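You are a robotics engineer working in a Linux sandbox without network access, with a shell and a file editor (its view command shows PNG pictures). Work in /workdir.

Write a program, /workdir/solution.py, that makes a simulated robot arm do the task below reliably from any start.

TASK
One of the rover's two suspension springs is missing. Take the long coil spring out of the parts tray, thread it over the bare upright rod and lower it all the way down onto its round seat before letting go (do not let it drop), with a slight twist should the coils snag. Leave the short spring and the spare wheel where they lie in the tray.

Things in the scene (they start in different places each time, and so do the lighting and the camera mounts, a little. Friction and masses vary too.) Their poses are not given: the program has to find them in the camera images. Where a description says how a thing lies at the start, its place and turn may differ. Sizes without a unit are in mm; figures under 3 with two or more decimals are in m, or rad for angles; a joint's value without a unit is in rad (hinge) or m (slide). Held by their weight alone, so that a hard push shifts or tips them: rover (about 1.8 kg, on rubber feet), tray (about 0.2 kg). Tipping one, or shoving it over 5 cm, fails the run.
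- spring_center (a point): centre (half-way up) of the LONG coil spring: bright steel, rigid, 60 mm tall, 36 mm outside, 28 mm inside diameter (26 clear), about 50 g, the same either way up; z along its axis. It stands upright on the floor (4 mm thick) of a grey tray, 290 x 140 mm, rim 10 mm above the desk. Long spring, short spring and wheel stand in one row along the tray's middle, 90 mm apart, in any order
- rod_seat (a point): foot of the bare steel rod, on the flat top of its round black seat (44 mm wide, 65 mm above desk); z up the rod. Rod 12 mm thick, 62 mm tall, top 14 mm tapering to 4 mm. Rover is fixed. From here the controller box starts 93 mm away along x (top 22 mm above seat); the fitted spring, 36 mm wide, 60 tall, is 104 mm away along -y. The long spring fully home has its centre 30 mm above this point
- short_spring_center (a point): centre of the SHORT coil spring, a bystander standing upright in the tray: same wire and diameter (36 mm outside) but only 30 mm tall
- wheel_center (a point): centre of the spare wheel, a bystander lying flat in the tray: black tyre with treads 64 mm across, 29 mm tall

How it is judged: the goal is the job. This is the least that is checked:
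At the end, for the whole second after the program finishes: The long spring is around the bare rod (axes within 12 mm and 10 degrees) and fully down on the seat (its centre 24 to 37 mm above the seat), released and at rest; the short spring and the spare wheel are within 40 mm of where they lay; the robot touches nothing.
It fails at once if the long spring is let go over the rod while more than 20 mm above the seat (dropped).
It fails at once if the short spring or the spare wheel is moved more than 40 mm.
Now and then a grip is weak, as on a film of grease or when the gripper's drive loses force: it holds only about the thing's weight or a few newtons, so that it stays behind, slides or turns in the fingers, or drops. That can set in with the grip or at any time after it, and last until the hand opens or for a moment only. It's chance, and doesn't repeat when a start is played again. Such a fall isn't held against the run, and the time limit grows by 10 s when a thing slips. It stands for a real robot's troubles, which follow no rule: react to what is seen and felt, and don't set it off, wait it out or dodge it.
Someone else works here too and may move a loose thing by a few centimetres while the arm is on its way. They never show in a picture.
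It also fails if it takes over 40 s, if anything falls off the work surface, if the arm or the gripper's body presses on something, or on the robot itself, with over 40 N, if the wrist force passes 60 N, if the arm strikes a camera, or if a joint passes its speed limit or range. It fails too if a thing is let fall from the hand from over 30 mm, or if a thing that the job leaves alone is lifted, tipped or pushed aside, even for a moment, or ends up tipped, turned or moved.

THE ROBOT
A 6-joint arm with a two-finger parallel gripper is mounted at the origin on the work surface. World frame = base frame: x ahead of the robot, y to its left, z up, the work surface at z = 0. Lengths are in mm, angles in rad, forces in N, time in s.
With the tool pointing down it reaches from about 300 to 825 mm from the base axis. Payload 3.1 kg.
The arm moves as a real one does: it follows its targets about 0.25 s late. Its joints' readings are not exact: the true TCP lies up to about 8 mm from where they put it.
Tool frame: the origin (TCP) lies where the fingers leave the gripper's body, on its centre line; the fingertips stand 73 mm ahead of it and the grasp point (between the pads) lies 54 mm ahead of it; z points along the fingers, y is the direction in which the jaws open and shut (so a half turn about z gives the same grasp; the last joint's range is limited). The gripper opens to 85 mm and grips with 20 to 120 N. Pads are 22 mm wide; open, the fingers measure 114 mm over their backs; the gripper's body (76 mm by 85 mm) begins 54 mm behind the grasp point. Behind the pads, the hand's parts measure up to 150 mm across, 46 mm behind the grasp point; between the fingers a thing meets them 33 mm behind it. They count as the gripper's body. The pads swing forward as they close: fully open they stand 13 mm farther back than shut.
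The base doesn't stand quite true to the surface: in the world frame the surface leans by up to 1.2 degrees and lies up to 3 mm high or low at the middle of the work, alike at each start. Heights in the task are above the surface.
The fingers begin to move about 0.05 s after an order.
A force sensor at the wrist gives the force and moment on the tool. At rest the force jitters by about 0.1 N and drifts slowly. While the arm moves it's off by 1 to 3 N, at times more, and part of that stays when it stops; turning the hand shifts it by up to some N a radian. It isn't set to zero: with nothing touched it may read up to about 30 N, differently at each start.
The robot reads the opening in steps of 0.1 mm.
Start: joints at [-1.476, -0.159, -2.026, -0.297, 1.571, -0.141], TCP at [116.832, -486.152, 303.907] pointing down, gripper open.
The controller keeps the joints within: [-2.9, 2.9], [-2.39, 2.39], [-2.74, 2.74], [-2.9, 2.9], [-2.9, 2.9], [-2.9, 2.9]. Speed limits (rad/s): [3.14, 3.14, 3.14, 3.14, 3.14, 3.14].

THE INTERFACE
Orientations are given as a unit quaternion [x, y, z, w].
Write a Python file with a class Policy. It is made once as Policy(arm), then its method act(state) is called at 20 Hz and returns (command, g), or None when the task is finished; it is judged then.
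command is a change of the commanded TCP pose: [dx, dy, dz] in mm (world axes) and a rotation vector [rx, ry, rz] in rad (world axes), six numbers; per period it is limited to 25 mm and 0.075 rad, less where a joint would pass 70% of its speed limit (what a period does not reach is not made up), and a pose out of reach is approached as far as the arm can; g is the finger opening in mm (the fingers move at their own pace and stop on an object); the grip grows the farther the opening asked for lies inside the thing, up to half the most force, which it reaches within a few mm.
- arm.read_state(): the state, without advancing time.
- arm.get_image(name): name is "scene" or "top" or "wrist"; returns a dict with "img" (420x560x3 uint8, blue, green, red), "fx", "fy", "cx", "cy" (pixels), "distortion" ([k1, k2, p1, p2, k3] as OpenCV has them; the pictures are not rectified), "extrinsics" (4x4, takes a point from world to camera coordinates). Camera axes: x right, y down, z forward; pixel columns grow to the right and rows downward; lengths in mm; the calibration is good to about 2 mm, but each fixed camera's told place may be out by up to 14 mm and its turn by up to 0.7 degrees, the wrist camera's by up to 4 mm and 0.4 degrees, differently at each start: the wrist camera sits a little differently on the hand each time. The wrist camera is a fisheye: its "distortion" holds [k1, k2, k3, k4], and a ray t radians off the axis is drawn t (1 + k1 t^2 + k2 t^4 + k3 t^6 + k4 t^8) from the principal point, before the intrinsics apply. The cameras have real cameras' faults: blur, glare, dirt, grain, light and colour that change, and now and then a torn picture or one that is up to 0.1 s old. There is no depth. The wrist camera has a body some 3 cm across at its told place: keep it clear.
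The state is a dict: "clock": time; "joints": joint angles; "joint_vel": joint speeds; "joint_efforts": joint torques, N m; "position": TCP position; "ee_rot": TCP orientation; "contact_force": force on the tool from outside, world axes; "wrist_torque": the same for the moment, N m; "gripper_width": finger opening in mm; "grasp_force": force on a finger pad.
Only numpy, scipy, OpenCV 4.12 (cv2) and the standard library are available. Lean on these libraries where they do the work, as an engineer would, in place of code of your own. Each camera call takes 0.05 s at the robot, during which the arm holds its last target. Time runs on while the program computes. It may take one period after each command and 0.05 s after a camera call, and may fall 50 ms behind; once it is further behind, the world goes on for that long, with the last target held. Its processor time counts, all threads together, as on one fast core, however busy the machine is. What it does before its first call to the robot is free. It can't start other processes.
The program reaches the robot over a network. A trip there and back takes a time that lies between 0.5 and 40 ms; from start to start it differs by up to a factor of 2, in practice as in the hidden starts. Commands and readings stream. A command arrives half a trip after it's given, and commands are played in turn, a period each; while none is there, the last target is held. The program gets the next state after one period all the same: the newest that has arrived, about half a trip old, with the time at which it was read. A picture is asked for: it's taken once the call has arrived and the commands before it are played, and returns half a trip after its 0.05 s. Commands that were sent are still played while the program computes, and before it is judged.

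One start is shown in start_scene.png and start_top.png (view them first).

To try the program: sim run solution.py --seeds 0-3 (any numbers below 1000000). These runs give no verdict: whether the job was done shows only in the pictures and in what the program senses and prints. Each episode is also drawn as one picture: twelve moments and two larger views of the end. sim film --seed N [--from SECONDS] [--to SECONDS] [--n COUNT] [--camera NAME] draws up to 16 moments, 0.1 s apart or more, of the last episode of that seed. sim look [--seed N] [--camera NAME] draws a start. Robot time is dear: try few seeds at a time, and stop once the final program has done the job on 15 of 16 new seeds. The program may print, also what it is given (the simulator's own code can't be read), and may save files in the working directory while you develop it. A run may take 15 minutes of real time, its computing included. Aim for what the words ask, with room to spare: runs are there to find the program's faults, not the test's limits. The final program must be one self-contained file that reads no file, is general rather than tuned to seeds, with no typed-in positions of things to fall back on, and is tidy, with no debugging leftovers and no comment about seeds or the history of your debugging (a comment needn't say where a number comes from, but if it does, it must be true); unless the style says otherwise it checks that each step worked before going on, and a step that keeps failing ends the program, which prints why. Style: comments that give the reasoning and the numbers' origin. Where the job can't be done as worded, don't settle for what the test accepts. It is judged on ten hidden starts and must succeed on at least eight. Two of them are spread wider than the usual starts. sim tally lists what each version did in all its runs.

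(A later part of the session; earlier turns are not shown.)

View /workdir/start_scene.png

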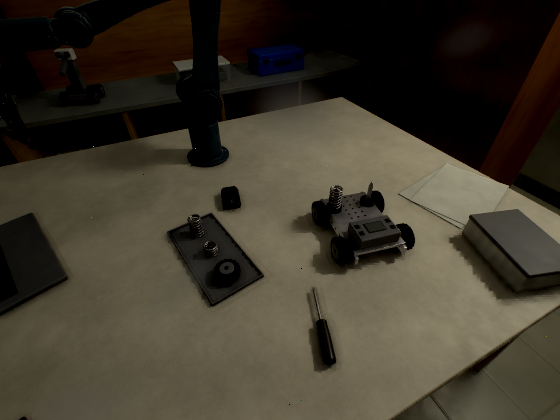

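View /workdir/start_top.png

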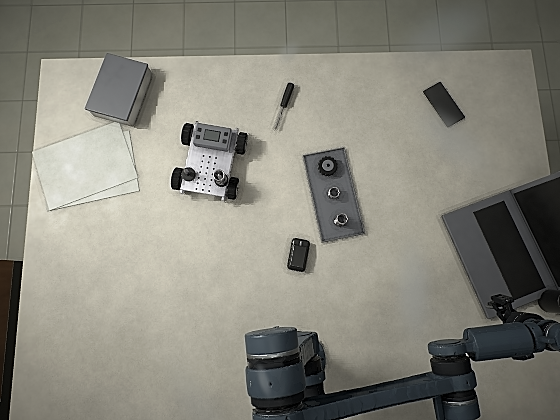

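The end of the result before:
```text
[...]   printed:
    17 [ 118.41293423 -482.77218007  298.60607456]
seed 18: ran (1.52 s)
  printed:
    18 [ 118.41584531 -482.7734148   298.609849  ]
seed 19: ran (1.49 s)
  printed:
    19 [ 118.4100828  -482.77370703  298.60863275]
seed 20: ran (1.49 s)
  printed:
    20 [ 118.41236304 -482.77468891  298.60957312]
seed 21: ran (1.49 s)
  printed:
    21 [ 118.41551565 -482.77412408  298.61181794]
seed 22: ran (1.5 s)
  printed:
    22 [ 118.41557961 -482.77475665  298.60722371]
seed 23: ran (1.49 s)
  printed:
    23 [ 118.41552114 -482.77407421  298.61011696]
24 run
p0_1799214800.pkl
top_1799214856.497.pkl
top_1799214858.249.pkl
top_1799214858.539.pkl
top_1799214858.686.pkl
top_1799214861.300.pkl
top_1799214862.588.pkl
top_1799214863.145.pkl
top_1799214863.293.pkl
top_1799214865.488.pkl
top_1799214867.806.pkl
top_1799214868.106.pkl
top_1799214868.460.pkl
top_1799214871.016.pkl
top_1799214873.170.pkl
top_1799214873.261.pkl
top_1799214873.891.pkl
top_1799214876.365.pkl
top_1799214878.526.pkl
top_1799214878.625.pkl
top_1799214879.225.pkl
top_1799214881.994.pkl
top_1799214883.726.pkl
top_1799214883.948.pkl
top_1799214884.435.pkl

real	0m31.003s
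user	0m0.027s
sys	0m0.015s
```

```bash
cd /workdir; cat > u.py <<'E'
import cv2,numpy as np,pickle,glob
def proj(im,P,fish):
    E=np.array(im['extrinsics']);Q=P@E[:3,:3].T+E[:3,3]
    x,y,z=Q[...,0],Q[...,1],Q[...,2];k=im['distortion']
    if fish:
        r=np.hypot(x,y)+1e-9;t=np.arctan2(r,z);s=t*(1+k[0]*t**2+k[1]*t**4+k[2]*t**6+k[3]*t**8)/r
        a,b=x*s,y*s
    else:
        a,b=x/z,y/z;r2=a*a+b*b;f=1+k[0]*r2+k[1]*r2**2+k[4]*r2**3;a,b=a*f,b*f
    return np.stack([a*im['fx']+im['cx'],b*im['fy']+im['cy']],-1)
def rect(im,x0,x1,y0,y1,z,res,fish):
    X,Y=np.meshgrid(np.arange(x0,x1,res),np.arange(y0,y1,res))
    uv=proj(im,np.stack([X,Y,0*X+z],-1),fish).astype(np.float32)
    return cv2.remap(im['img'],uv[...,0],uv[...,1],cv2.INTER_CUBIC)
def mont(ims,n,fn='m.png'):
    ims=list(ims)
    while len(ims)%n: ims.append(ims[0]*0)
    cv2.imwrite(fn,np.vstack([np.hstack(ims[i:i+n]) for i in range(0,len(ims),n)]))
E
python3 -c "
from u import *
D=[pickle.load(open(f,'rb')) for f in sorted(glob.glob('data/top_*'))]
mont([rect(d['top'],280,880,-450,450,30,2,0) for d in D],6)
for d in D[:6]: print(d['top']['fx'],d['top']['distortion'],np.linalg.inv(d['top']['extrinsics'])[:3,3],d['wrist']['fx'],np.linalg.inv(d['wrist']['extrinsics'])[:3,3],np.linalg.inv(d['scene']['extrinsics'])[:3,3])
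r=pickle.load(open(glob.glob('data/p0*')[0],'rb'))
cv2.imwrite('m2.png',np.hstack([rect(r[4][1],480,780,-280,20,z,.4,1) for z in (57,87)]))
"
```

View /workdir/m.png

```text
430.6225 [0. 0. 0. 0. 0.] [ 243.38364303   59.56760422 1335.22010577] 366.8875 [ 158.899661   -556.96070327  368.62476641] [1037.40925455 -198.15204914  631.21397951]
430.6225 [0. 0. 0. 0. 0.] [ 215.77101337   73.20821565 1349.47885674] 366.8875 [ 158.89572421 -556.96135203  368.6260622 ] [1044.33754672 -217.38194211  585.33811179]
430.6225 [0. 0. 0. 0. 0.] [ 234.00295617   86.3854556  1363.95140758] 366.8875 [ 158.89157246 -556.96280981  368.62737341] [1054.47750287 -185.6226915   609.2576173 ]
430.6225 [0. 0. 0. 0. 0.] [ 246.11149727   70.08303864 1363.40581107] 366.8875 [ 158.89711296 -556.96026258  368.62564577] [1056.27668852 -199.25039402  611.18357334]
430.6225 [0. 0. 0. 0. 0.] [ 218.46859114   58.94360488 1349.45821297] 366.8875 [ 158.89550853 -556.96169904  368.62611843] [1052.89893566 -176.57095102  617.54847416]
430.6225 [0. 0. 0. 0. 0.] [ 230.02476728   82.40707587 1339.57187284] 366.8875 [ 158.8963895  -556.96170686  368.62486002] [1047.81318425 -205.35763511  613.93393772]
```

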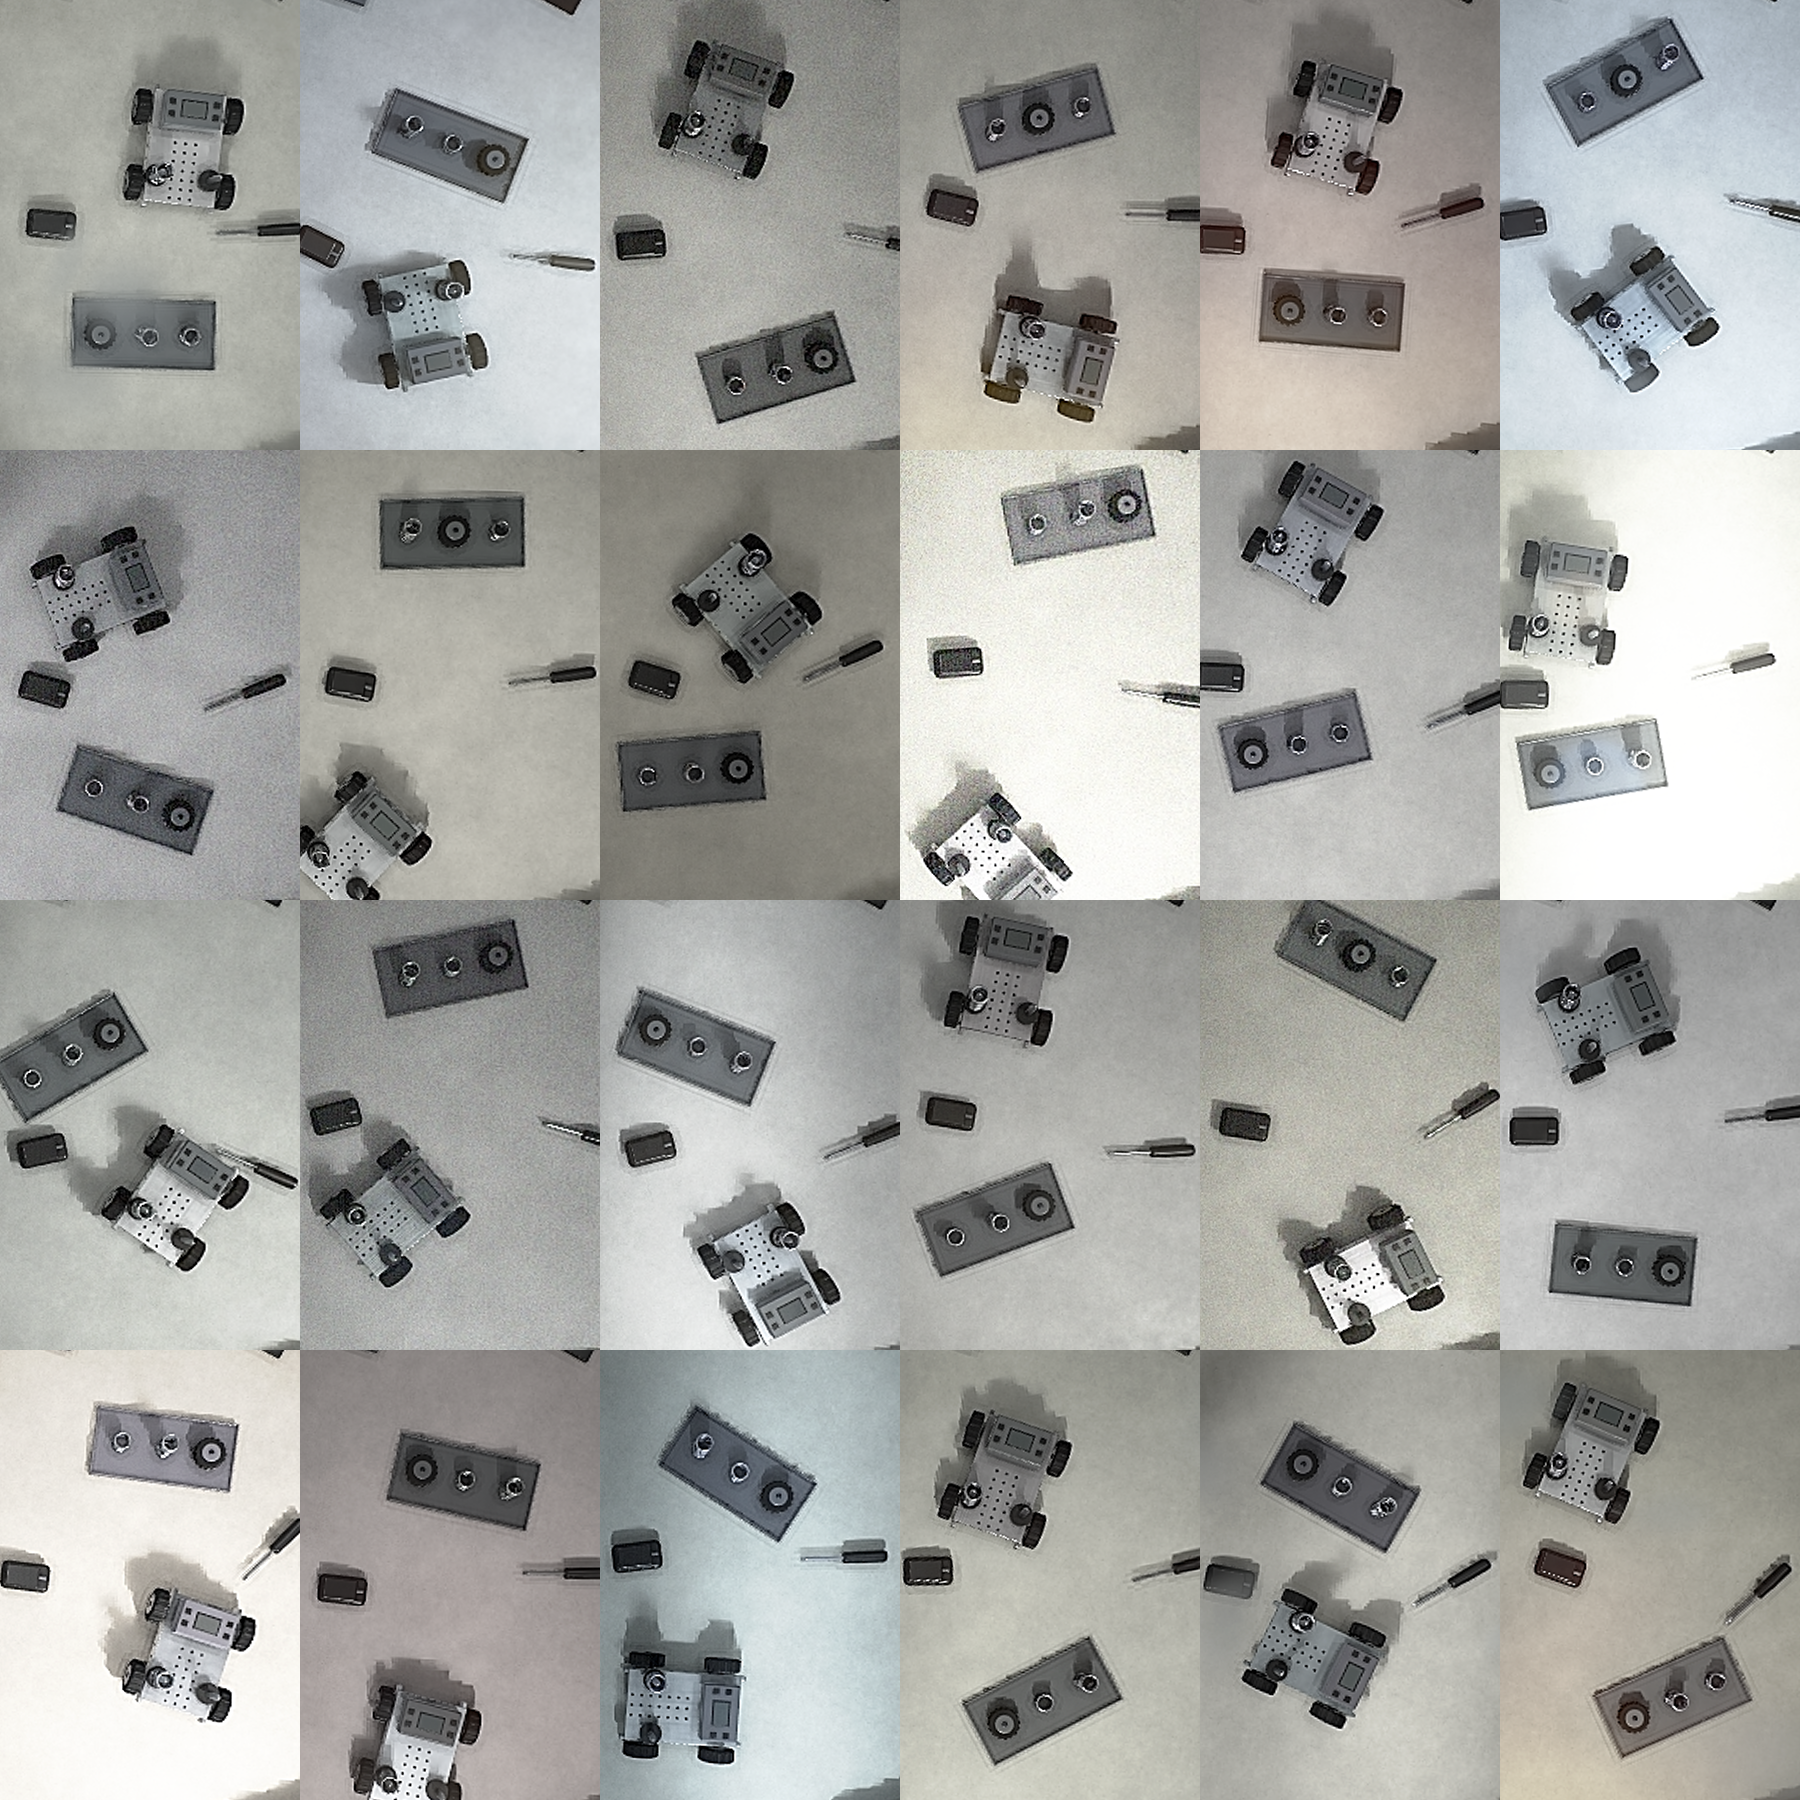

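View /workdir/m2.png

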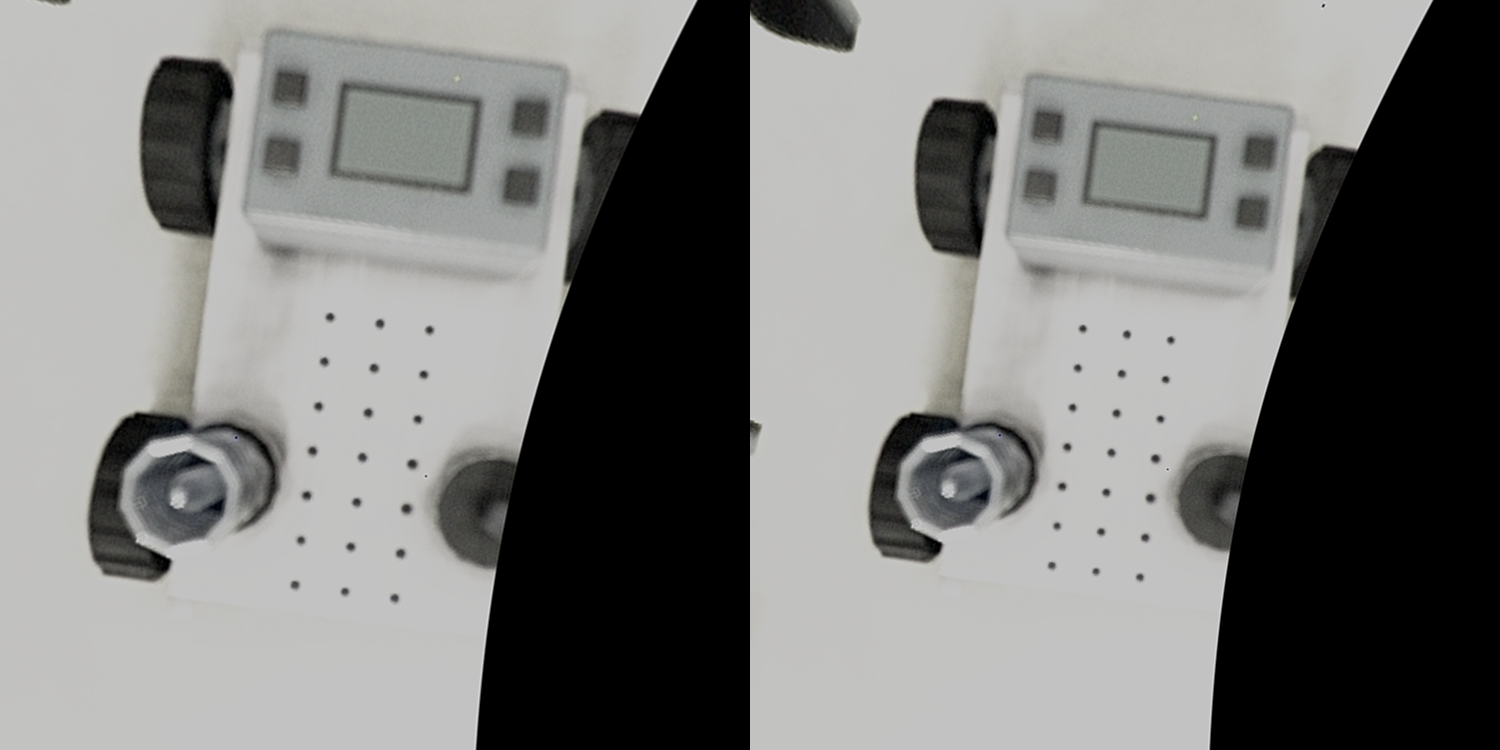

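```bash
cd /workdir; cat > coarse.py <<'E'
from u import *
import time
RES=4.
def tmpl(shapes,ang,half):
    S=4;n=int(half/RES)*2+1
    T=np.ones((n*S,n*S),np.float32);c,s=np.cos(ang),np.sin(ang)
    def px(p): 
        p=np.array(p,float)@np.array([[c,s],[-s,c]]); return np.round(p/RES*S+(n*S-1)/2).astype(np.int32)
    for sh in shapes:
        if len(sh)==5:
            x,y,a,b,v=sh; cv2.fillConvexPoly(T,px([(x-a/2,y-b/2),(x+a/2,y-b/2),(x+a/2,y+b/2),(x-a/2,y+b/2)]),v)
        else:
            x,y,d,v=sh; cv2.circle(T,tuple(map(int,px((x,y)))),int(d/2/RES*S),v,-1)
    return cv2.resize(T,(n,n),interpolation=cv2.INTER_AREA)
def feat(g):
    return cv2.GaussianBlur(g,(0,0),.8)-cv2.GaussianBlur(g,(0,0),5)
ROVER=[(sx*73,sy*88,64,28,.2) for sx in(-1,1) for sy in(-1,1)]+[(0,0,220,140,1.),(68,0,70,110,.65),(-60,52,44,.35),(-60,-52,44,.45)]
def TRAY(k): return [(0,0,290,140,.4),(0,0,280,130,.55),(k,0,64,.25),(k,0,34,.55)]
def find(im,shapesets,z,half):
    g=cv2.cvtColor(rect(im,100,1000,-680,680,z,RES,0),cv2.COLOR_BGR2GRAY).astype(np.float32)
    g=feat(np.log(g+15));best=[]
    for i,sh in enumerate(shapesets):
      for a in np.radians(np.arange(0,360,6)):
        T=feat(np.log(tmpl(sh,a,half)+.1));M=cv2.matchTemplate(g,T,cv2.TM_CCOEFF_NORMED)
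        _,v,_,l=cv2.minMaxLoc(M);h=T.shape[0]//2
        best.append((v,100+(l[0]+h)*RES,-680+(l[1]+h)*RES,a,i))
    best.sort(reverse=True);b=best[0]
    sec=next((q for q in best if np.hypot(q[1]-b[1],q[2]-b[2])>40 or (len(shapesets)==1 and np.cos(q[3]-b[3])<.8)),(0,))
    return b,sec[0]
if __name__=='__main__':
    D=[pickle.load(open(f,'rb')) for f in sorted(glob.glob('data/top_*'))];out=[];out2=[]
    for d in D:
        t=time.time();r,s=find(d['top'],[ROVER],50,170);q,s2=find(d['top'],[TRAY(0),TRAY(90)],12,175)
        print(np.round(r,2),round(s,2),np.round(q,2),round(s2,2),round(time.time()-t,2))
        for o,b,z in((out,r,50),(out2,q,12)):
            X,Y=np.meshgrid(np.arange(-160,160.),np.arange(-130,130.));c,s=np.cos(b[3]),np.sin(b[3])
            uv=proj(d['top'],np.stack([b[1]+c*X-s*Y,b[2]+s*X+c*Y,0*X+z],-1),0).astype(np.float32)
            o.append(cv2.remap(d['top']['img'],uv[...,0],uv[...,1],cv2.INTER_CUBIC))
    mont(out[:23]+[np.mean(out,0).astype(np.uint8)]+out2[:12],6)
E
python3 coarse.py
```

View /workdir/m.png

```text
[   0.69  644.   -152.      4.82    0.  ] 0.58 [  0.72 572.   220.     3.14   1.  ] 0.36 0.32
[  0.7  524.   196.     1.36   0.  ] 0.57 [ 6.70e-01  5.84e+02 -1.64e+02  3.10e-01  1.00e+00] 0.37 0.31
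[   0.71  528.   -228.      5.03    0.  ] 0.62 [6.00e-01 6.40e+02 2.92e+02 5.97e+00 1.00e+00] 0.34 0.33
[6.10e-01 5.76e+02 2.64e+02 2.10e-01 0.00e+00] 0.49 [   0.59  560.   -216.      5.97    0.  ] 0.44 0.31
[   0.76  548.   -192.      5.03    0.  ] 0.67 [  0.68 548.   176.     3.25   1.  ] 0.3 0.32
[  0.67 564.   188.     5.65   0.  ] 0.54 [   0.73  532.   -292.      5.76    0.  ] 0.41 0.29
[   0.69  476.   -160.      5.86    0.  ] 0.59 [7.20e-01 5.56e+02 2.52e+02 3.10e-01 1.00e+00] 0.41 0.2
[  0.74 392.   336.     5.45   0.  ] 0.64 [   0.75  592.   -292.      0.      0.  ] 0.48 0.2
[   0.7   572.   -132.      0.84    0.  ] 0.6 [  0.68 468.   196.     6.18   1.  ] 0.47 0.2
[  0.72 468.   376.     0.84   0.  ] 0.58 [ 6.00e-01  6.44e+02 -3.24e+02  6.07e+00  1.00e+00] 0.35 0.21
[   0.75  500.   -280.      5.24    0.  ] 0.65 [  0.59 472.   136.     2.93   1.  ] 0.41 0.2
[   0.6   412.   -144.      4.92    0.  ] 0.52 [  0.56 468.   180.     2.93   1.  ] 0.38 0.21
[  0.69 624.   144.     5.34   0.  ] 0.58 [   0.69  420.   -140.      5.76    1.  ] 0.41 0.21
[  0.69 464.   176.     5.55   0.  ] 0.59 [   0.69  584.   -320.      6.07    1.  ] 0.35 0.22
[  0.64 612.   292.     1.05   0.  ] 0.51 [   0.68  476.   -160.      3.56    1.  ] 0.47 0.21
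[   0.74  488.   -284.      4.92    0.  ] 0.65 [  0.67 476.   188.     5.97   1.  ] 0.3 0.21
[5.70e-01 6.20e+02 2.96e+02 5.86e+00 0.00e+00] 0.43 [ 5.80e-01  6.00e+02 -3.44e+02  3.67e+00  0.00e+00] 0.43 0.21
[   0.74  488.   -216.      5.86    0.  ] 0.63 [7.10e-01 5.32e+02 2.80e+02 1.00e-01 1.00e+00] 0.39 0.21
[6.50e-01 6.52e+02 1.56e+02 5.03e+00 0.00e+00] 0.59 [ 6.70e-01  6.12e+02 -2.60e+02  1.00e-01  1.00e+00] 0.34 0.21
[  0.57 512.   352.     4.92   0.  ] 0.46 [   0.75  612.   -192.      3.35    1.  ] 0.43 0.22
[7.1e-01 4.4e+02 2.6e+02 1.0e-01 0.0e+00] 0.59 [ 6.50e-01  5.60e+02 -2.08e+02  5.20e-01  1.00e+00] 0.37 0.22
[   0.7   484.   -188.      5.03    0.  ] 0.61 [  0.65 568.   252.     2.62   1.  ] 0.38 0.21
[7.20e-01 5.04e+02 1.64e+02 4.20e-01 0.00e+00] 0.63 [   0.8   564.   -180.      3.67    1.  ] 0.4 0.22
[   0.7   460.   -240.      5.13    0.  ] 0.59 [5.80e-01 6.32e+02 2.48e+02 2.72e+00 1.00e+00] 0.38 0.22
```

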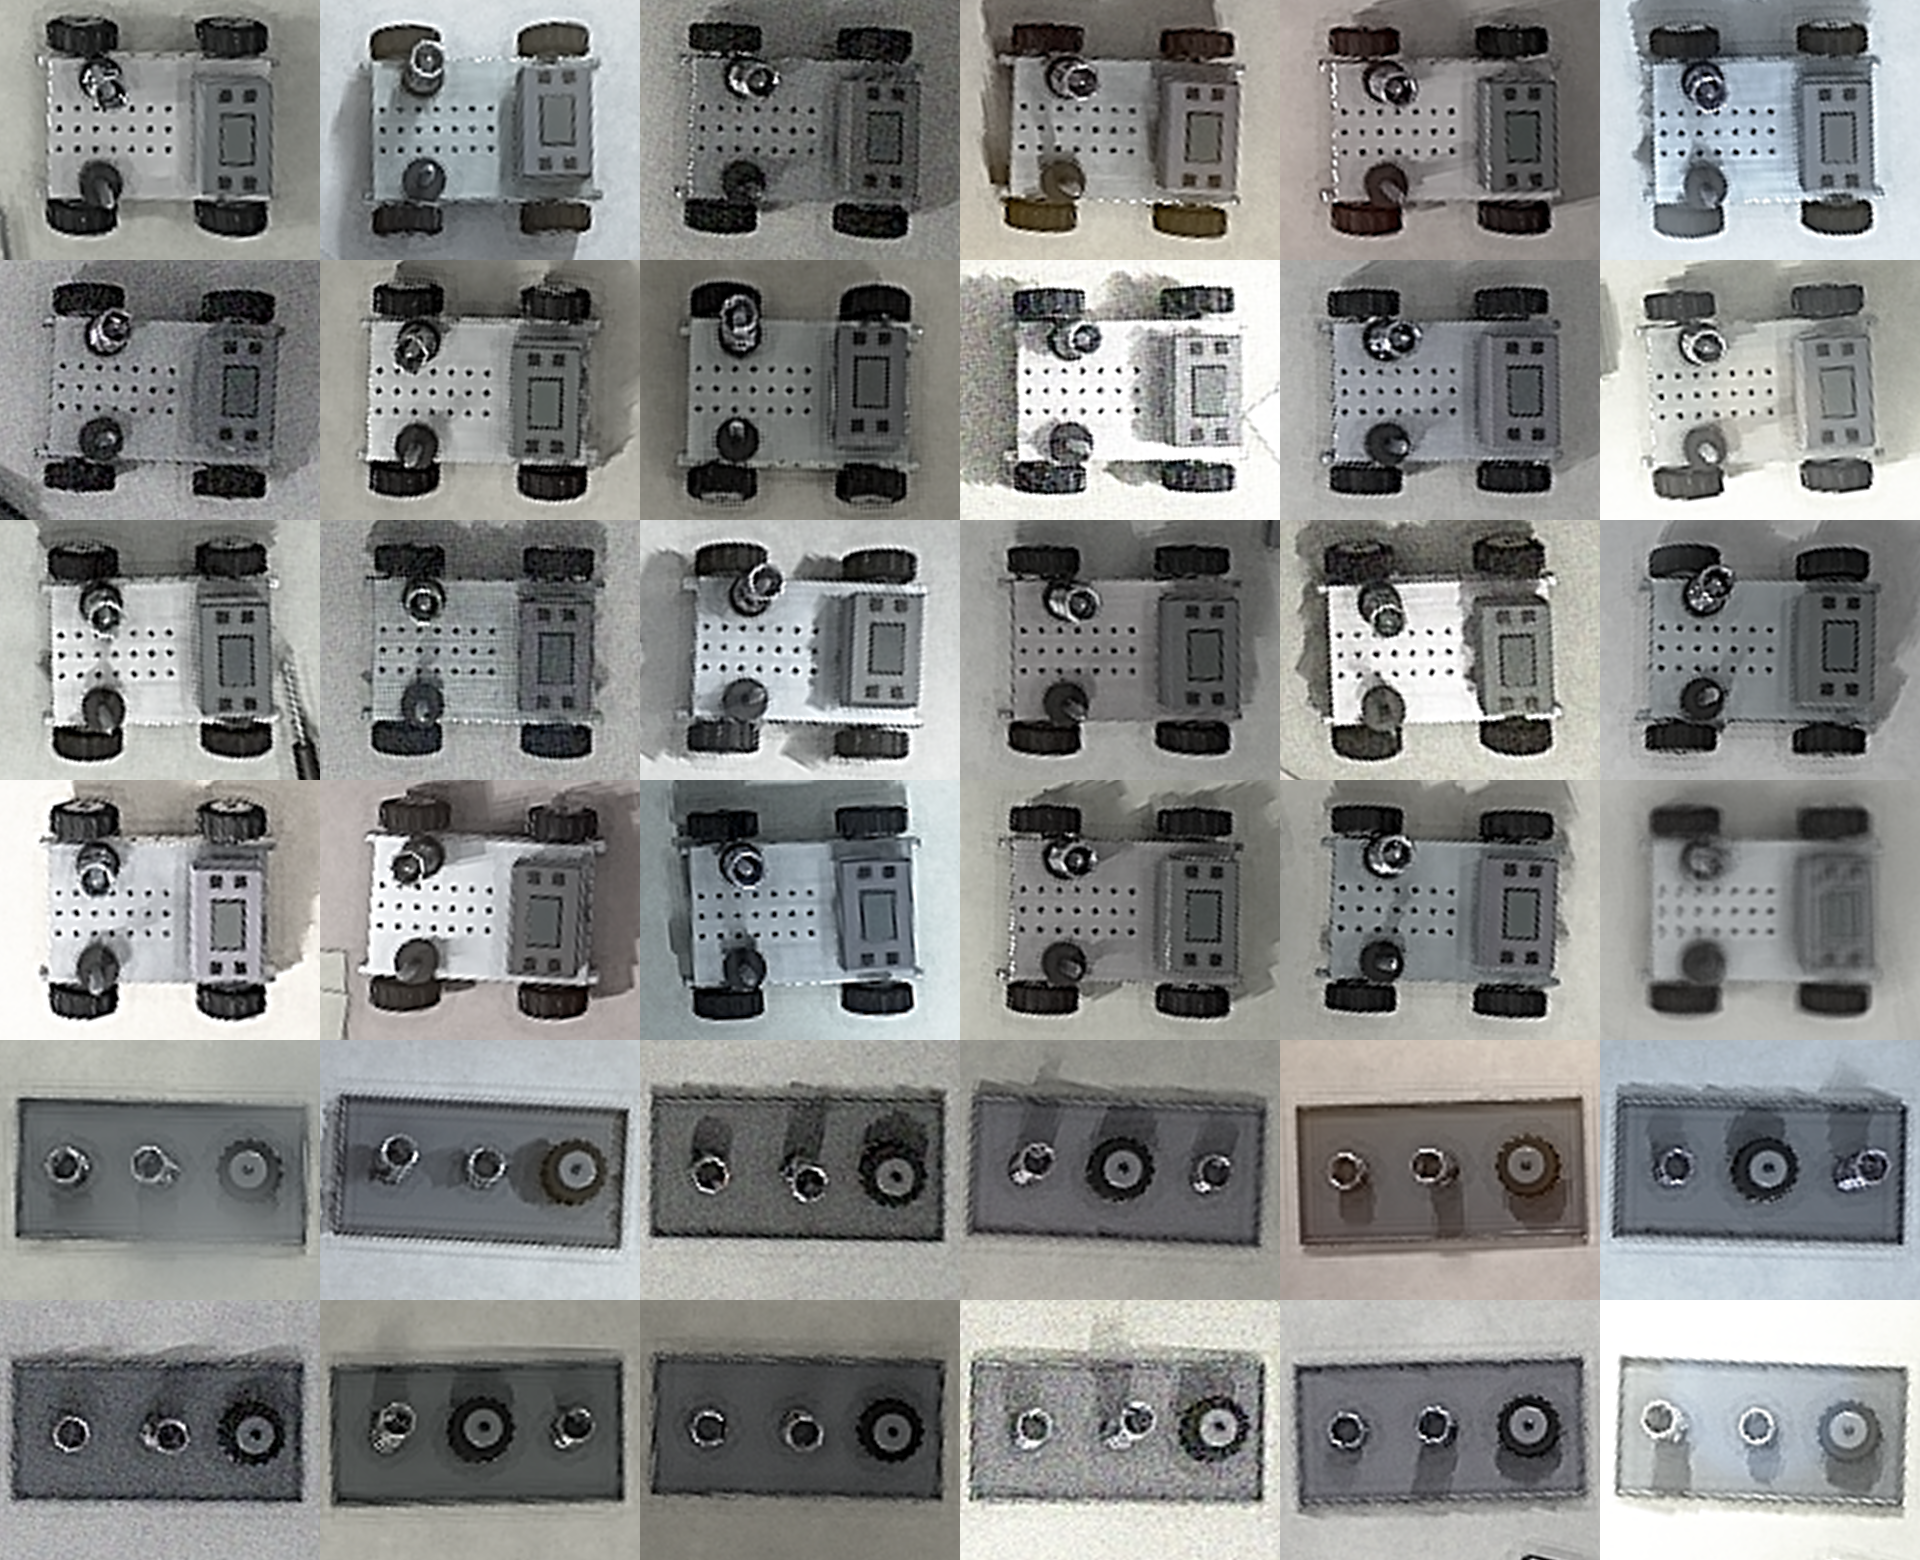

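```bash
cd /workdir; cat > probe2.py <<'E'
import numpy as np, cv2, pickle, time
from scipy.spatial.transform import Rotation as R
from scipy.optimize import least_squares
np.set_printoptions(precision=2,suppress=True)
class View:
    def __init__(s,im,fish):
        s.g=cv2.cvtColor(im['img'],cv2.COLOR_BGR2GRAY).astype(np.float32)
        s.K=np.array([[im['fx'],0,im['cx']],[0,im['fy'],im['cy']],[0,0,1.]]);s.D=np.array(im['distortion'],float);s.E=np.array(im['extrinsics']);s.fish=fish
        s.eye=np.linalg.inv(s.E)[:3,3]
    def plan(s,c,half,res):
        n=np.round(np.array(half)/res).astype(int)
        A=np.array([[res,0,c[0]-n[0]*res],[0,res,c[1]-n[1]*res],[0,0,c[2]],[0,0,1]])
        H=s.E[:3]@A
        f=cv2.fisheye.initUndistortRectifyMap if s.fish else cv2.initUndistortRectifyMap
        m=f(s.K,s.D,np.linalg.inv(H),np.eye(3),(2*int(n[0])+1,2*int(n[1])+1),cv2.CV_32FC1)
        return cv2.remap(s.g,*m,cv2.INTER_LINEAR,borderMode=cv2.BORDER_REPLICATE),A[:3]
def sketch(shapes,ang,half,RES):
    S=4;n=int(half/RES)*2+1
    T=np.ones((n*S,n*S),np.float32);c,s=np.cos(ang),np.sin(ang)
    def px(p): 
        p=np.array(p,float)@np.array([[c,s],[-s,c]]); return np.round(p/RES*S+(n*S-1)/2).astype(np.int32)
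    for sh in shapes:
        if len(sh)==5:
            x,y,a,b,v=sh; cv2.fillConvexPoly(T,px([(x-a/2,y-b/2),(x+a/2,y-b/2),(x+a/2,y+b/2),(x-a/2,y+b/2)]),v)
        else:
            x,y,d,v=sh; cv2.circle(T,tuple(map(int,px((x,y)))),int(d/2/RES*S),v,-1)
    return cv2.resize(T,(n,n),interpolation=cv2.INTER_AREA)
def feat(g,a=.8,b=5): return cv2.GaussianBlur(g,(0,0),a)-cv2.GaussianBlur(g,(0,0),b)
ROVER=[(sx*75,sy*89,68,28,.2) for sx in(-1,1) for sy in(-1,1)]+[(0,0,220,140,1.),(73,0,72,112,.65),(-56,52,44,.35),(-56,-52,44,.45)]
def TRAY(k): return [(0,0,290,140,.4),(0,0,280,130,.55),(k,0,64,.25),(k,0,34,.55)]
def find(v,sets,z):
    g,A=v.plan((550,0,z),(450,680),4);g=feat(np.log(g+15));best=[]
    for i,sh in enumerate(sets):
      for a in np.radians(np.arange(0,360,5)):
        T=feat(np.log(sketch(sh,a,172,4)+.1));M=cv2.matchTemplate(g,T,cv2.TM_CCOEFF_NORMED)
        _,q,_,l=cv2.minMaxLoc(M);h=T.shape[0]//2
        best.append((q,A@[l[0]+h,l[1]+h,1],a,i))
    return max(best,key=lambda b:b[0])
rr=np.hypot(*np.mgrid[-22:23,-22:23]);RING=(np.exp(-(rr-15.7)**2/(2*1.8**2))).astype(np.float32)
RING=feat(RING,.5,3)
def ringmap(v,c,half):
    g,A=v.plan(c,np.array(half)+22,1);M=cv2.matchTemplate(feat(np.log(g+15),.7,3),RING,cv2.TM_CCOEFF_NORMED)
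    A=A.copy();A[:,2]=A@[22,22,1];return M,A
def rings(vs,c,half,zs):
    out=[]
    for z in zs:
        ms=[ringmap(v,(c[0],c[1],z),half) for v in vs];M=np.mean([m[0] for m in ms],0)
        _,q,_,l=cv2.minMaxLoc(M);out.append((q,ms[0][1]@[*l,1]))
    return max(out,key=lambda b:b[0])
def down(yaw): return R.from_euler('z',yaw)*R.from_euler('x',np.pi)
def rz(a): return R.from_euler('z',a)
class Policy:
    def __init__(s,arm):
        s.arm=arm; s.gen=s.run(); s.rec=[]; s.st=None; s.g=85; s.log=[]
    def act(s,st):
        s.st=st; r=next(s.gen,None); s.log.append((st,r)); return r
    def snap(s,n,tag=''):
        im=s.arm.get_image(n); s.rec.append((n,tag,im,s.arm.read_state())); return View(im,n=='wrist')
    def hold(s,n):
        for i in range(n): yield np.zeros(6),s.g
    def go(s,p,Rt,v=20):
        p=np.array(p,float);p0=s.p;rv=(Rt*s.R.inv()).as_rotvec()
        a=np.array([np.hypot(*p0[:2]),np.arctan2(p0[1],p0[0]),p0[2]]);b=np.array([np.hypot(*p[:2]),np.arctan2(p[1],p[0]),p[2]])
        L=np.linalg.norm((b-a)*[1,max(a[0],b[0]),1]);n=int(max(L/v,np.linalg.norm(rv)/.06)*1.2)+5
        w=np.minimum(1,np.minimum(np.arange(1,n+1),np.arange(n,0,-1))/(n/6+1));w/=w.sum()
        for wi,u in zip(w,np.cumsum(w)):
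            c=a+(b-a)*u;q=np.array([c[0]*np.cos(c[1]),c[0]*np.sin(c[1]),c[2]]);d=q-s.p;s.p=q
            yield np.r_[d,rv*wi],s.g
        s.R=Rt
        for i in range(20):
            yield from s.hold(1)
            if np.linalg.norm(s.st['position']-s.p)<.8 and np.abs(s.st['joint_vel']).max()<.01: break
        print('%.2f'%s.st['clock'],'at',s.st['position'],s.st['position']-s.p,i)
    def run(s):
        v=s.snap('top');ro=find(v,[ROVER],50);tr=find(v,[TRAY(0),TRAY(90)],12);print(ro,tr)
        yield from s.hold(8)
        s.p=np.array(s.st['position']);s.R=R.from_quat(s.st['ee_rot']);print(s.st['clock'],s.p)
        rod=ro[1]+rz(ro[2]).apply([-56,52,0]);grid=ro[1]+rz(ro[2]).apply([-46,15,0])
        yaw=(tr[2]+np.pi/2)%np.pi-np.pi/2;H=down(yaw)
        yield from s.go(np.r_[grid[:2],260]-H.apply([25,-10,0]),H);s.snap('wrist','rover1')
        yield from s.go(np.r_[rod[:2],250],H);s.snap('wrist','rover2')
        c=tr[1]+rz(tr[2]).apply([-45*tr[3],0,0])
        yield from s.go(np.r_[c[:2],330]-H.apply([20,25,0]),H);v1=s.snap('wrist','tray1')
        yield from s.go(np.r_[c[:2],330]-H.apply([20,-70,0]),H);v2=s.snap('wrist','tray2')
        q,p=rings([v1,v2],c,(140,110),np.arange(54,75,4));print('long',q,p,'short',rings([v1,v2],c,(140,110),np.arange(22,45,4)))
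        yield from s.go(p+[0,0,110],H);v3=s.snap('wrist','near')
        q,p=rings([v1,v2,v3],p,(10,10),p[2]+np.arange(-6,7,1.5));print(q,p)
        yield from s.go(p+[0,0,39],H,8);s.snap('wrist','pre')
        s.g=28;yield from s.hold(16);print(s.st);s.snap('wrist','held0')
        yield from s.go(p+[0,0,70],H,8);s.snap('wrist','held1')
        yield from s.go(np.r_[p[:2],250],H);s.snap('wrist','held2')
        yield from s.go(np.r_[rod[:2],250],H);s.snap('wrist','held3');s.snap('scene','held3');print(s.st)
        pickle.dump((s.rec,s.log),open(f'data/p2_{time.time():.2f}.pkl','wb'))
E
sim run probe2.py --seeds 1-4
```

```text
seed 1: ran (21.38 s, 0.37 s of it while the program computed)
  peaks (forces smoothed over 0.04 s; joint_speed as a share of its limit): {'wrist_N': 3.4, 'joint_speed': 0.24}
  printed:
    (0.6753120422363281, array([522, 196,  50]), np.float64(1.3089969389957472), 0) (0.76300048828125, array([ 582, -164,   12]), np.float64(0.3490658503988659), 1)
    0.6917 [ 118.42 -482.76  298.66]
    4.34 at [473.98 134.05 265.26] [-1.56 -3.45  5.26] 19
    5.71 at [455.42 152.82 255.25] [-1.86 -2.55  5.25] 19
    8.07 at [ 510.8  -166.02  335.21] [-1.56 -3.28  5.21] 19
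    9.65 at [ 543.35 -255.2   335.27] [-1.51 -3.19  5.27] 19
    long 0.7076156139373779 [ 509.71 -208.39   62.  ] short (0.8163836598396301, array([ 593.71, -174.39,   34.  ]))
    11.60 at [ 508.19 -211.81  177.37] [-1.52 -3.42  5.37] 19
    0.6658605933189392 [ 510.71 -208.39   65.  ]
    13.42 at [ 509.17 -211.71  109.29] [-1.54 -3.32  5.29] 19
    {'clock': 14.2833, 'joints': array([-0.52,  0.37, -2.12, -0.93,  1.58, -0.87]), 'joint_vel': array([-0., -0.,  0., -0.,  0.,  0.]), 'joint_efforts': array([  2.28, -13.23,   6.93,  -5.77,   0.21,   0.91]), 'position': array([ 509.32, -211.87,  109.58]), 'ee_rot': array([0.99, 0.17, 0.01, 0.  ]), 'contact_force': array([ 0.92, -3.34, -0.19]), 'wrist_torque': array([-0.03,  0.03, -0.05]), 'grasp_force': 59.646489284423296, 'gripper_width': 32.841}
    15.80 at [ 509.15 -211.64  140.17] [-1.56 -3.25  5.17] 19
    17.42 at [ 509.16 -211.65  255.11] [-1.55 -3.26  5.11] 19
    19.93 at [455.75 151.93 255.27] [-1.53 -3.44  5.27] 19
    {'clock': 19.9333, 'joints': array([ 0.18, -0.16, -2.19, -0.47,  1.57, -0.17]), 'joint_vel': array([ 0.,  0., -0., -0., -0.,  0.]), 'joint_efforts': array([  4.17, -23.15,  10.98,  -1.79,  -0.77,   0.89]), 'position': array([455.75, 151.93, 255.27]), 'ee_rot': array([0.99, 0.17, 0.01, 0.  ]), 'contact_force': array([ 0.8 , -3.44, -2.43]), 'wrist_torque': array([-0.02,  0.04, -0.06]), 'grasp_force': 59.59906093454947, 'gripper_width': 32.841}
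seed 2: ran (21.47 s, 0.33 s of it while the program computed)
  peaks (forces smoothed over 0.04 s; joint_speed as a share of its limit): {'wrist_N': 3.21, 'joint_speed': 0.21}; upsets: ['rover was moved 19 mm at 4.0 s']
  printed:
    (0.7984116077423096, array([ 526, -228,   50]), np.float64(5.061454830783556), 0) (0.6095107793807983, array([638, 292,  12]), np.float64(6.021385919380437), 1)
    0.6917 [ 118.41 -482.77  298.66]
    3.49 at [ 495.99 -186.28  265.2 ] [-1.64 -3.45  5.2 ] 19
    4.96 at [ 554.44 -159.97  255.28] [-1.27 -2.37  5.28] 19
    7.88 at [580.77 328.41 335.24] [-0.91 -4.56  5.24] 19
    9.44 at [555.53 237.85 335.24] [-1.57 -3.36  5.24] 19
    long 0.6853975057601929 [612.53 294.65  62.  ] short (0.6758204698562622, array([527.53, 320.65,  34.  ]))
    11.35 at [610.89 291.32 177.3 ] [-1.64 -3.33  5.3 ] 19
    0.661399781703949 [612.53 294.65  62.  ]
    13.17 at [610.95 291.34 106.3 ] [-1.58 -3.31  5.3 ] 19
    {'clock': 14.0333, 'joints': array([ 0.34,  0.64, -1.67, -0.75,  1.56,  0.61]), 'joint_vel': array([ 0.,  0.,  0., -0., -0.,  0.]), 'joint_efforts': array([  4.1 , -20.16,   8.2 ,  -6.76,  -0.79,   0.92]), 'position': array([611.09, 291.48, 106.6 ]), 'ee_rot': array([ 0.99, -0.13,  0.01,  0.  ]), 'contact_force': array([-0.12, -1.61, -5.43]), 'wrist_torque': array([ 0.13, -0.04,  0.01]), 'grasp_force': 59.6887674741447, 'gripper_width': 32.964}
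    15.55 at [610.93 291.21 137.16] [-1.6  -3.44  5.16] 19
    17.22 at [610.95 291.2  255.11] [-1.59 -3.44  5.11] 19
    20.03 at [ 554.16 -160.91  255.24] [-1.55 -3.32  5.24] 19
    {'clock': 20.0333, 'joints': array([-0.4 ,  0.13, -1.9 , -0.47,  1.57, -0.14]), 'joint_vel': array([-0., -0., -0.,  0.,  0., -0.]), 'joint_efforts': array([ -3.98, -32.63,  10.9 ,  -7.38,   0.78,  -0.93]), 'position': array([ 554.16, -160.91,  255.24]), 'ee_rot': array([ 0.99, -0.13,  0.01,  0.  ]), 'contact_force': array([-0.16, -1.38, -6.87]), 'wrist_torque': array([ 0.11, -0.02,  0.01]), 'grasp_force': 59.55910496413708, 'gripper_width': 32.964}
seed 3: ran (22.86 s, 0.33 s of it while the program computed)
  peaks (forces smoothed over 0.04 s; joint_speed as a share of its limit): {'wrist_N': 3.35, 'joint_speed': 0.26}; upsets: ['rover was moved 25 mm at 3.4 s']
  printed:
    (0.691842257976532, array([574, 264,  50]), np.float64(0.2617993877991494), 0) (0.6723225116729736, array([ 558, -216,   12]), np.float64(2.8797932657906435), 0)
    0.6917 [ 118.41 -482.76  298.66]
    4.99 at [497.39 259.95 265.23] [-1.56 -3.45  5.23] 19
    6.41 at [504.89 296.29 255.27] [-1.56 -3.44  5.27] 19
    9.22 at [ 543.61 -189.99  335.23] [-1.54 -3.32  5.23] 19
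    10.78 at [ 519.02 -281.74  335.26] [-1.55 -3.31  5.26] 19
    long 0.6832155585289001 [ 468. -170.   66.] short (0.7386758923530579, array([ 642., -216.,   34.]))
    12.74 at [ 466.5  -173.44  181.37] [-1.5  -3.44  5.37] 19
    0.648417055606842 [ 467.  -170.    64.5]
    14.56 at [ 465.59 -172.98  108.79] [-1.41 -2.98  5.29] 19
    {'clock': 15.425, 'joints': array([-0.5 ,  0.25, -2.3 , -1.  ,  1.57, -0.23]), 'joint_vel': array([ 0.,  0., -0., -0., -0.,  0.]), 'joint_efforts': array([ -4.1 , -10.07,   6.3 ,  -5.92,  -0.9 ,  -0.93]), 'position': array([ 465.8 , -173.13,  109.05]), 'ee_rot': array([ 0.99, -0.13,  0.01,  0.  ]), 'contact_force': array([2.09, 0.39, 2.06]), 'wrist_torque': array([ 0.13, -0.03,  0.01]), 'grasp_force': 59.64279832318425, 'gripper_width': 32.718}
    16.94 at [ 465.38 -173.4   139.68] [-1.62 -3.4   5.18] 19
    18.56 at [ 465.34 -173.51  255.11] [-1.66 -3.51  5.11] 19
    21.43 at [504.92 296.26 255.25] [-1.53 -3.47  5.25] 19
    {'clock': 21.425, 'joints': array([ 0.41,  0.15, -1.87, -0.46,  1.56,  0.68]), 'joint_vel': array([ 0., -0., -0.,  0., -0.,  0.]), 'joint_efforts': array([  4.29, -13.51,  26.79,  -1.78,  -0.81,   0.9 ]), 'position': array([504.92, 296.26, 255.25]), 'ee_rot': array([ 0.99, -0.13,  0.01,  0.  ]), 'contact_force': array([ 2.09, -0.13, -0.25]), 'wrist_torque': array([ 0.01, -0.01,  0.  ]), 'grasp_force': 59.60682322271168, 'gripper_width': 32.718}
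seed 4: ran (20.59 s, 0.34 s of it while the program computed)
  peaks (forces smoothed over 0.04 s; joint_speed as a share of its limit): {'wrist_N': 3.64, 'joint_speed': 0.23}
  printed:
    (0.7170664668083191, array([ 546, -192,   50]), np.float64(4.974188368183839), 0) (0.7216417789459229, array([550, 176,  12]), np.float64(3.2288591161895095), 1)
    0.6917 [ 118.41 -482.76  298.66]
    3.64 at [ 522.93 -159.27  265.21] [-1.62 -3.44  5.21] 19
    5.16 at [ 580.42 -126.61  255.27] [-1.31 -2.16  5.27] 19
    7.47 at [571.18 199.6  335.21] [-1.54 -3.48  5.21] 19
    9.04 at [579.4  105.13 335.25] [-1.6  -3.31  5.25] 19
    long 0.6896535158157349 [553.83 183.92  62.  ] short (0.7583476305007935, array([642.83, 191.92,  30.  ]))
    10.97 at [552.31 180.43 177.37] [-1.52 -3.49  5.37] 19
    0.6286848187446594 [552.83 183.92  59.  ]
    12.83 at [551.27 180.53 103.29] [-1.56 -3.39  5.29] 19
    {'clock': 13.7, 'joints': array([ 0.2 ,  0.44, -2.03, -0.91,  1.57,  0.11]), 'joint_vel': array([ 0.,  0., -0.,  0.,  0.,  0.]), 'joint_efforts': array([  4.26, -15.02,   7.15,  -6.  ,  -0.71,   0.88]), 'position': array([551.38, 180.82, 103.55]), 'ee_rot': array([1.  , 0.04, 0.01, 0.  ]), 'contact_force': array([-4.71, -0.65, -0.18]), 'wrist_torque': array([ 0.  ,  0.12, -0.03]), 'grasp_force': 59.65694111888297, 'gripper_width': 32.964}
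    15.22 at [551.21 180.53 134.17] [-1.62 -3.4   5.17] 19
    16.88 at [551.21 180.53 255.11] [-1.61 -3.39  5.11] 19
    19.15 at [ 580.17 -127.76  255.25] [-1.57 -3.31  5.25] 19
    {'clock': 19.15, 'joints': array([-0.34,  0.18, -1.85, -0.46,  1.57, -0.42]), 'joint_vel': array([-0.,  0., -0.,  0.,  0., -0.]), 'joint_efforts': array([ -3.97, -14.08,  26.8 ,  -1.79,   0.8 ,  -0.89]), 'position': array([ 580.17, -127.76,  255.25]), 'ee_rot': array([1.  , 0.04, 0.01, 0.  ]), 'contact_force': array([-4.73, -0.53, -2.  ]), 'wrist_torque': array([ 0.01,  0.15, -0.04]), 'grasp_force': 59.6958063240163, 'gripper_width': 32.964}
seed 1 drawn, picture: /workdir/pics/film_29_1.png
seed 2 drawn, picture: /workdir/pics/film_29_2.png
seed 3 drawn, picture: /workdir/pics/film_29_3.png
seed 4 drawn, picture: /workdir/pics/film_29_4.png
4 run
```

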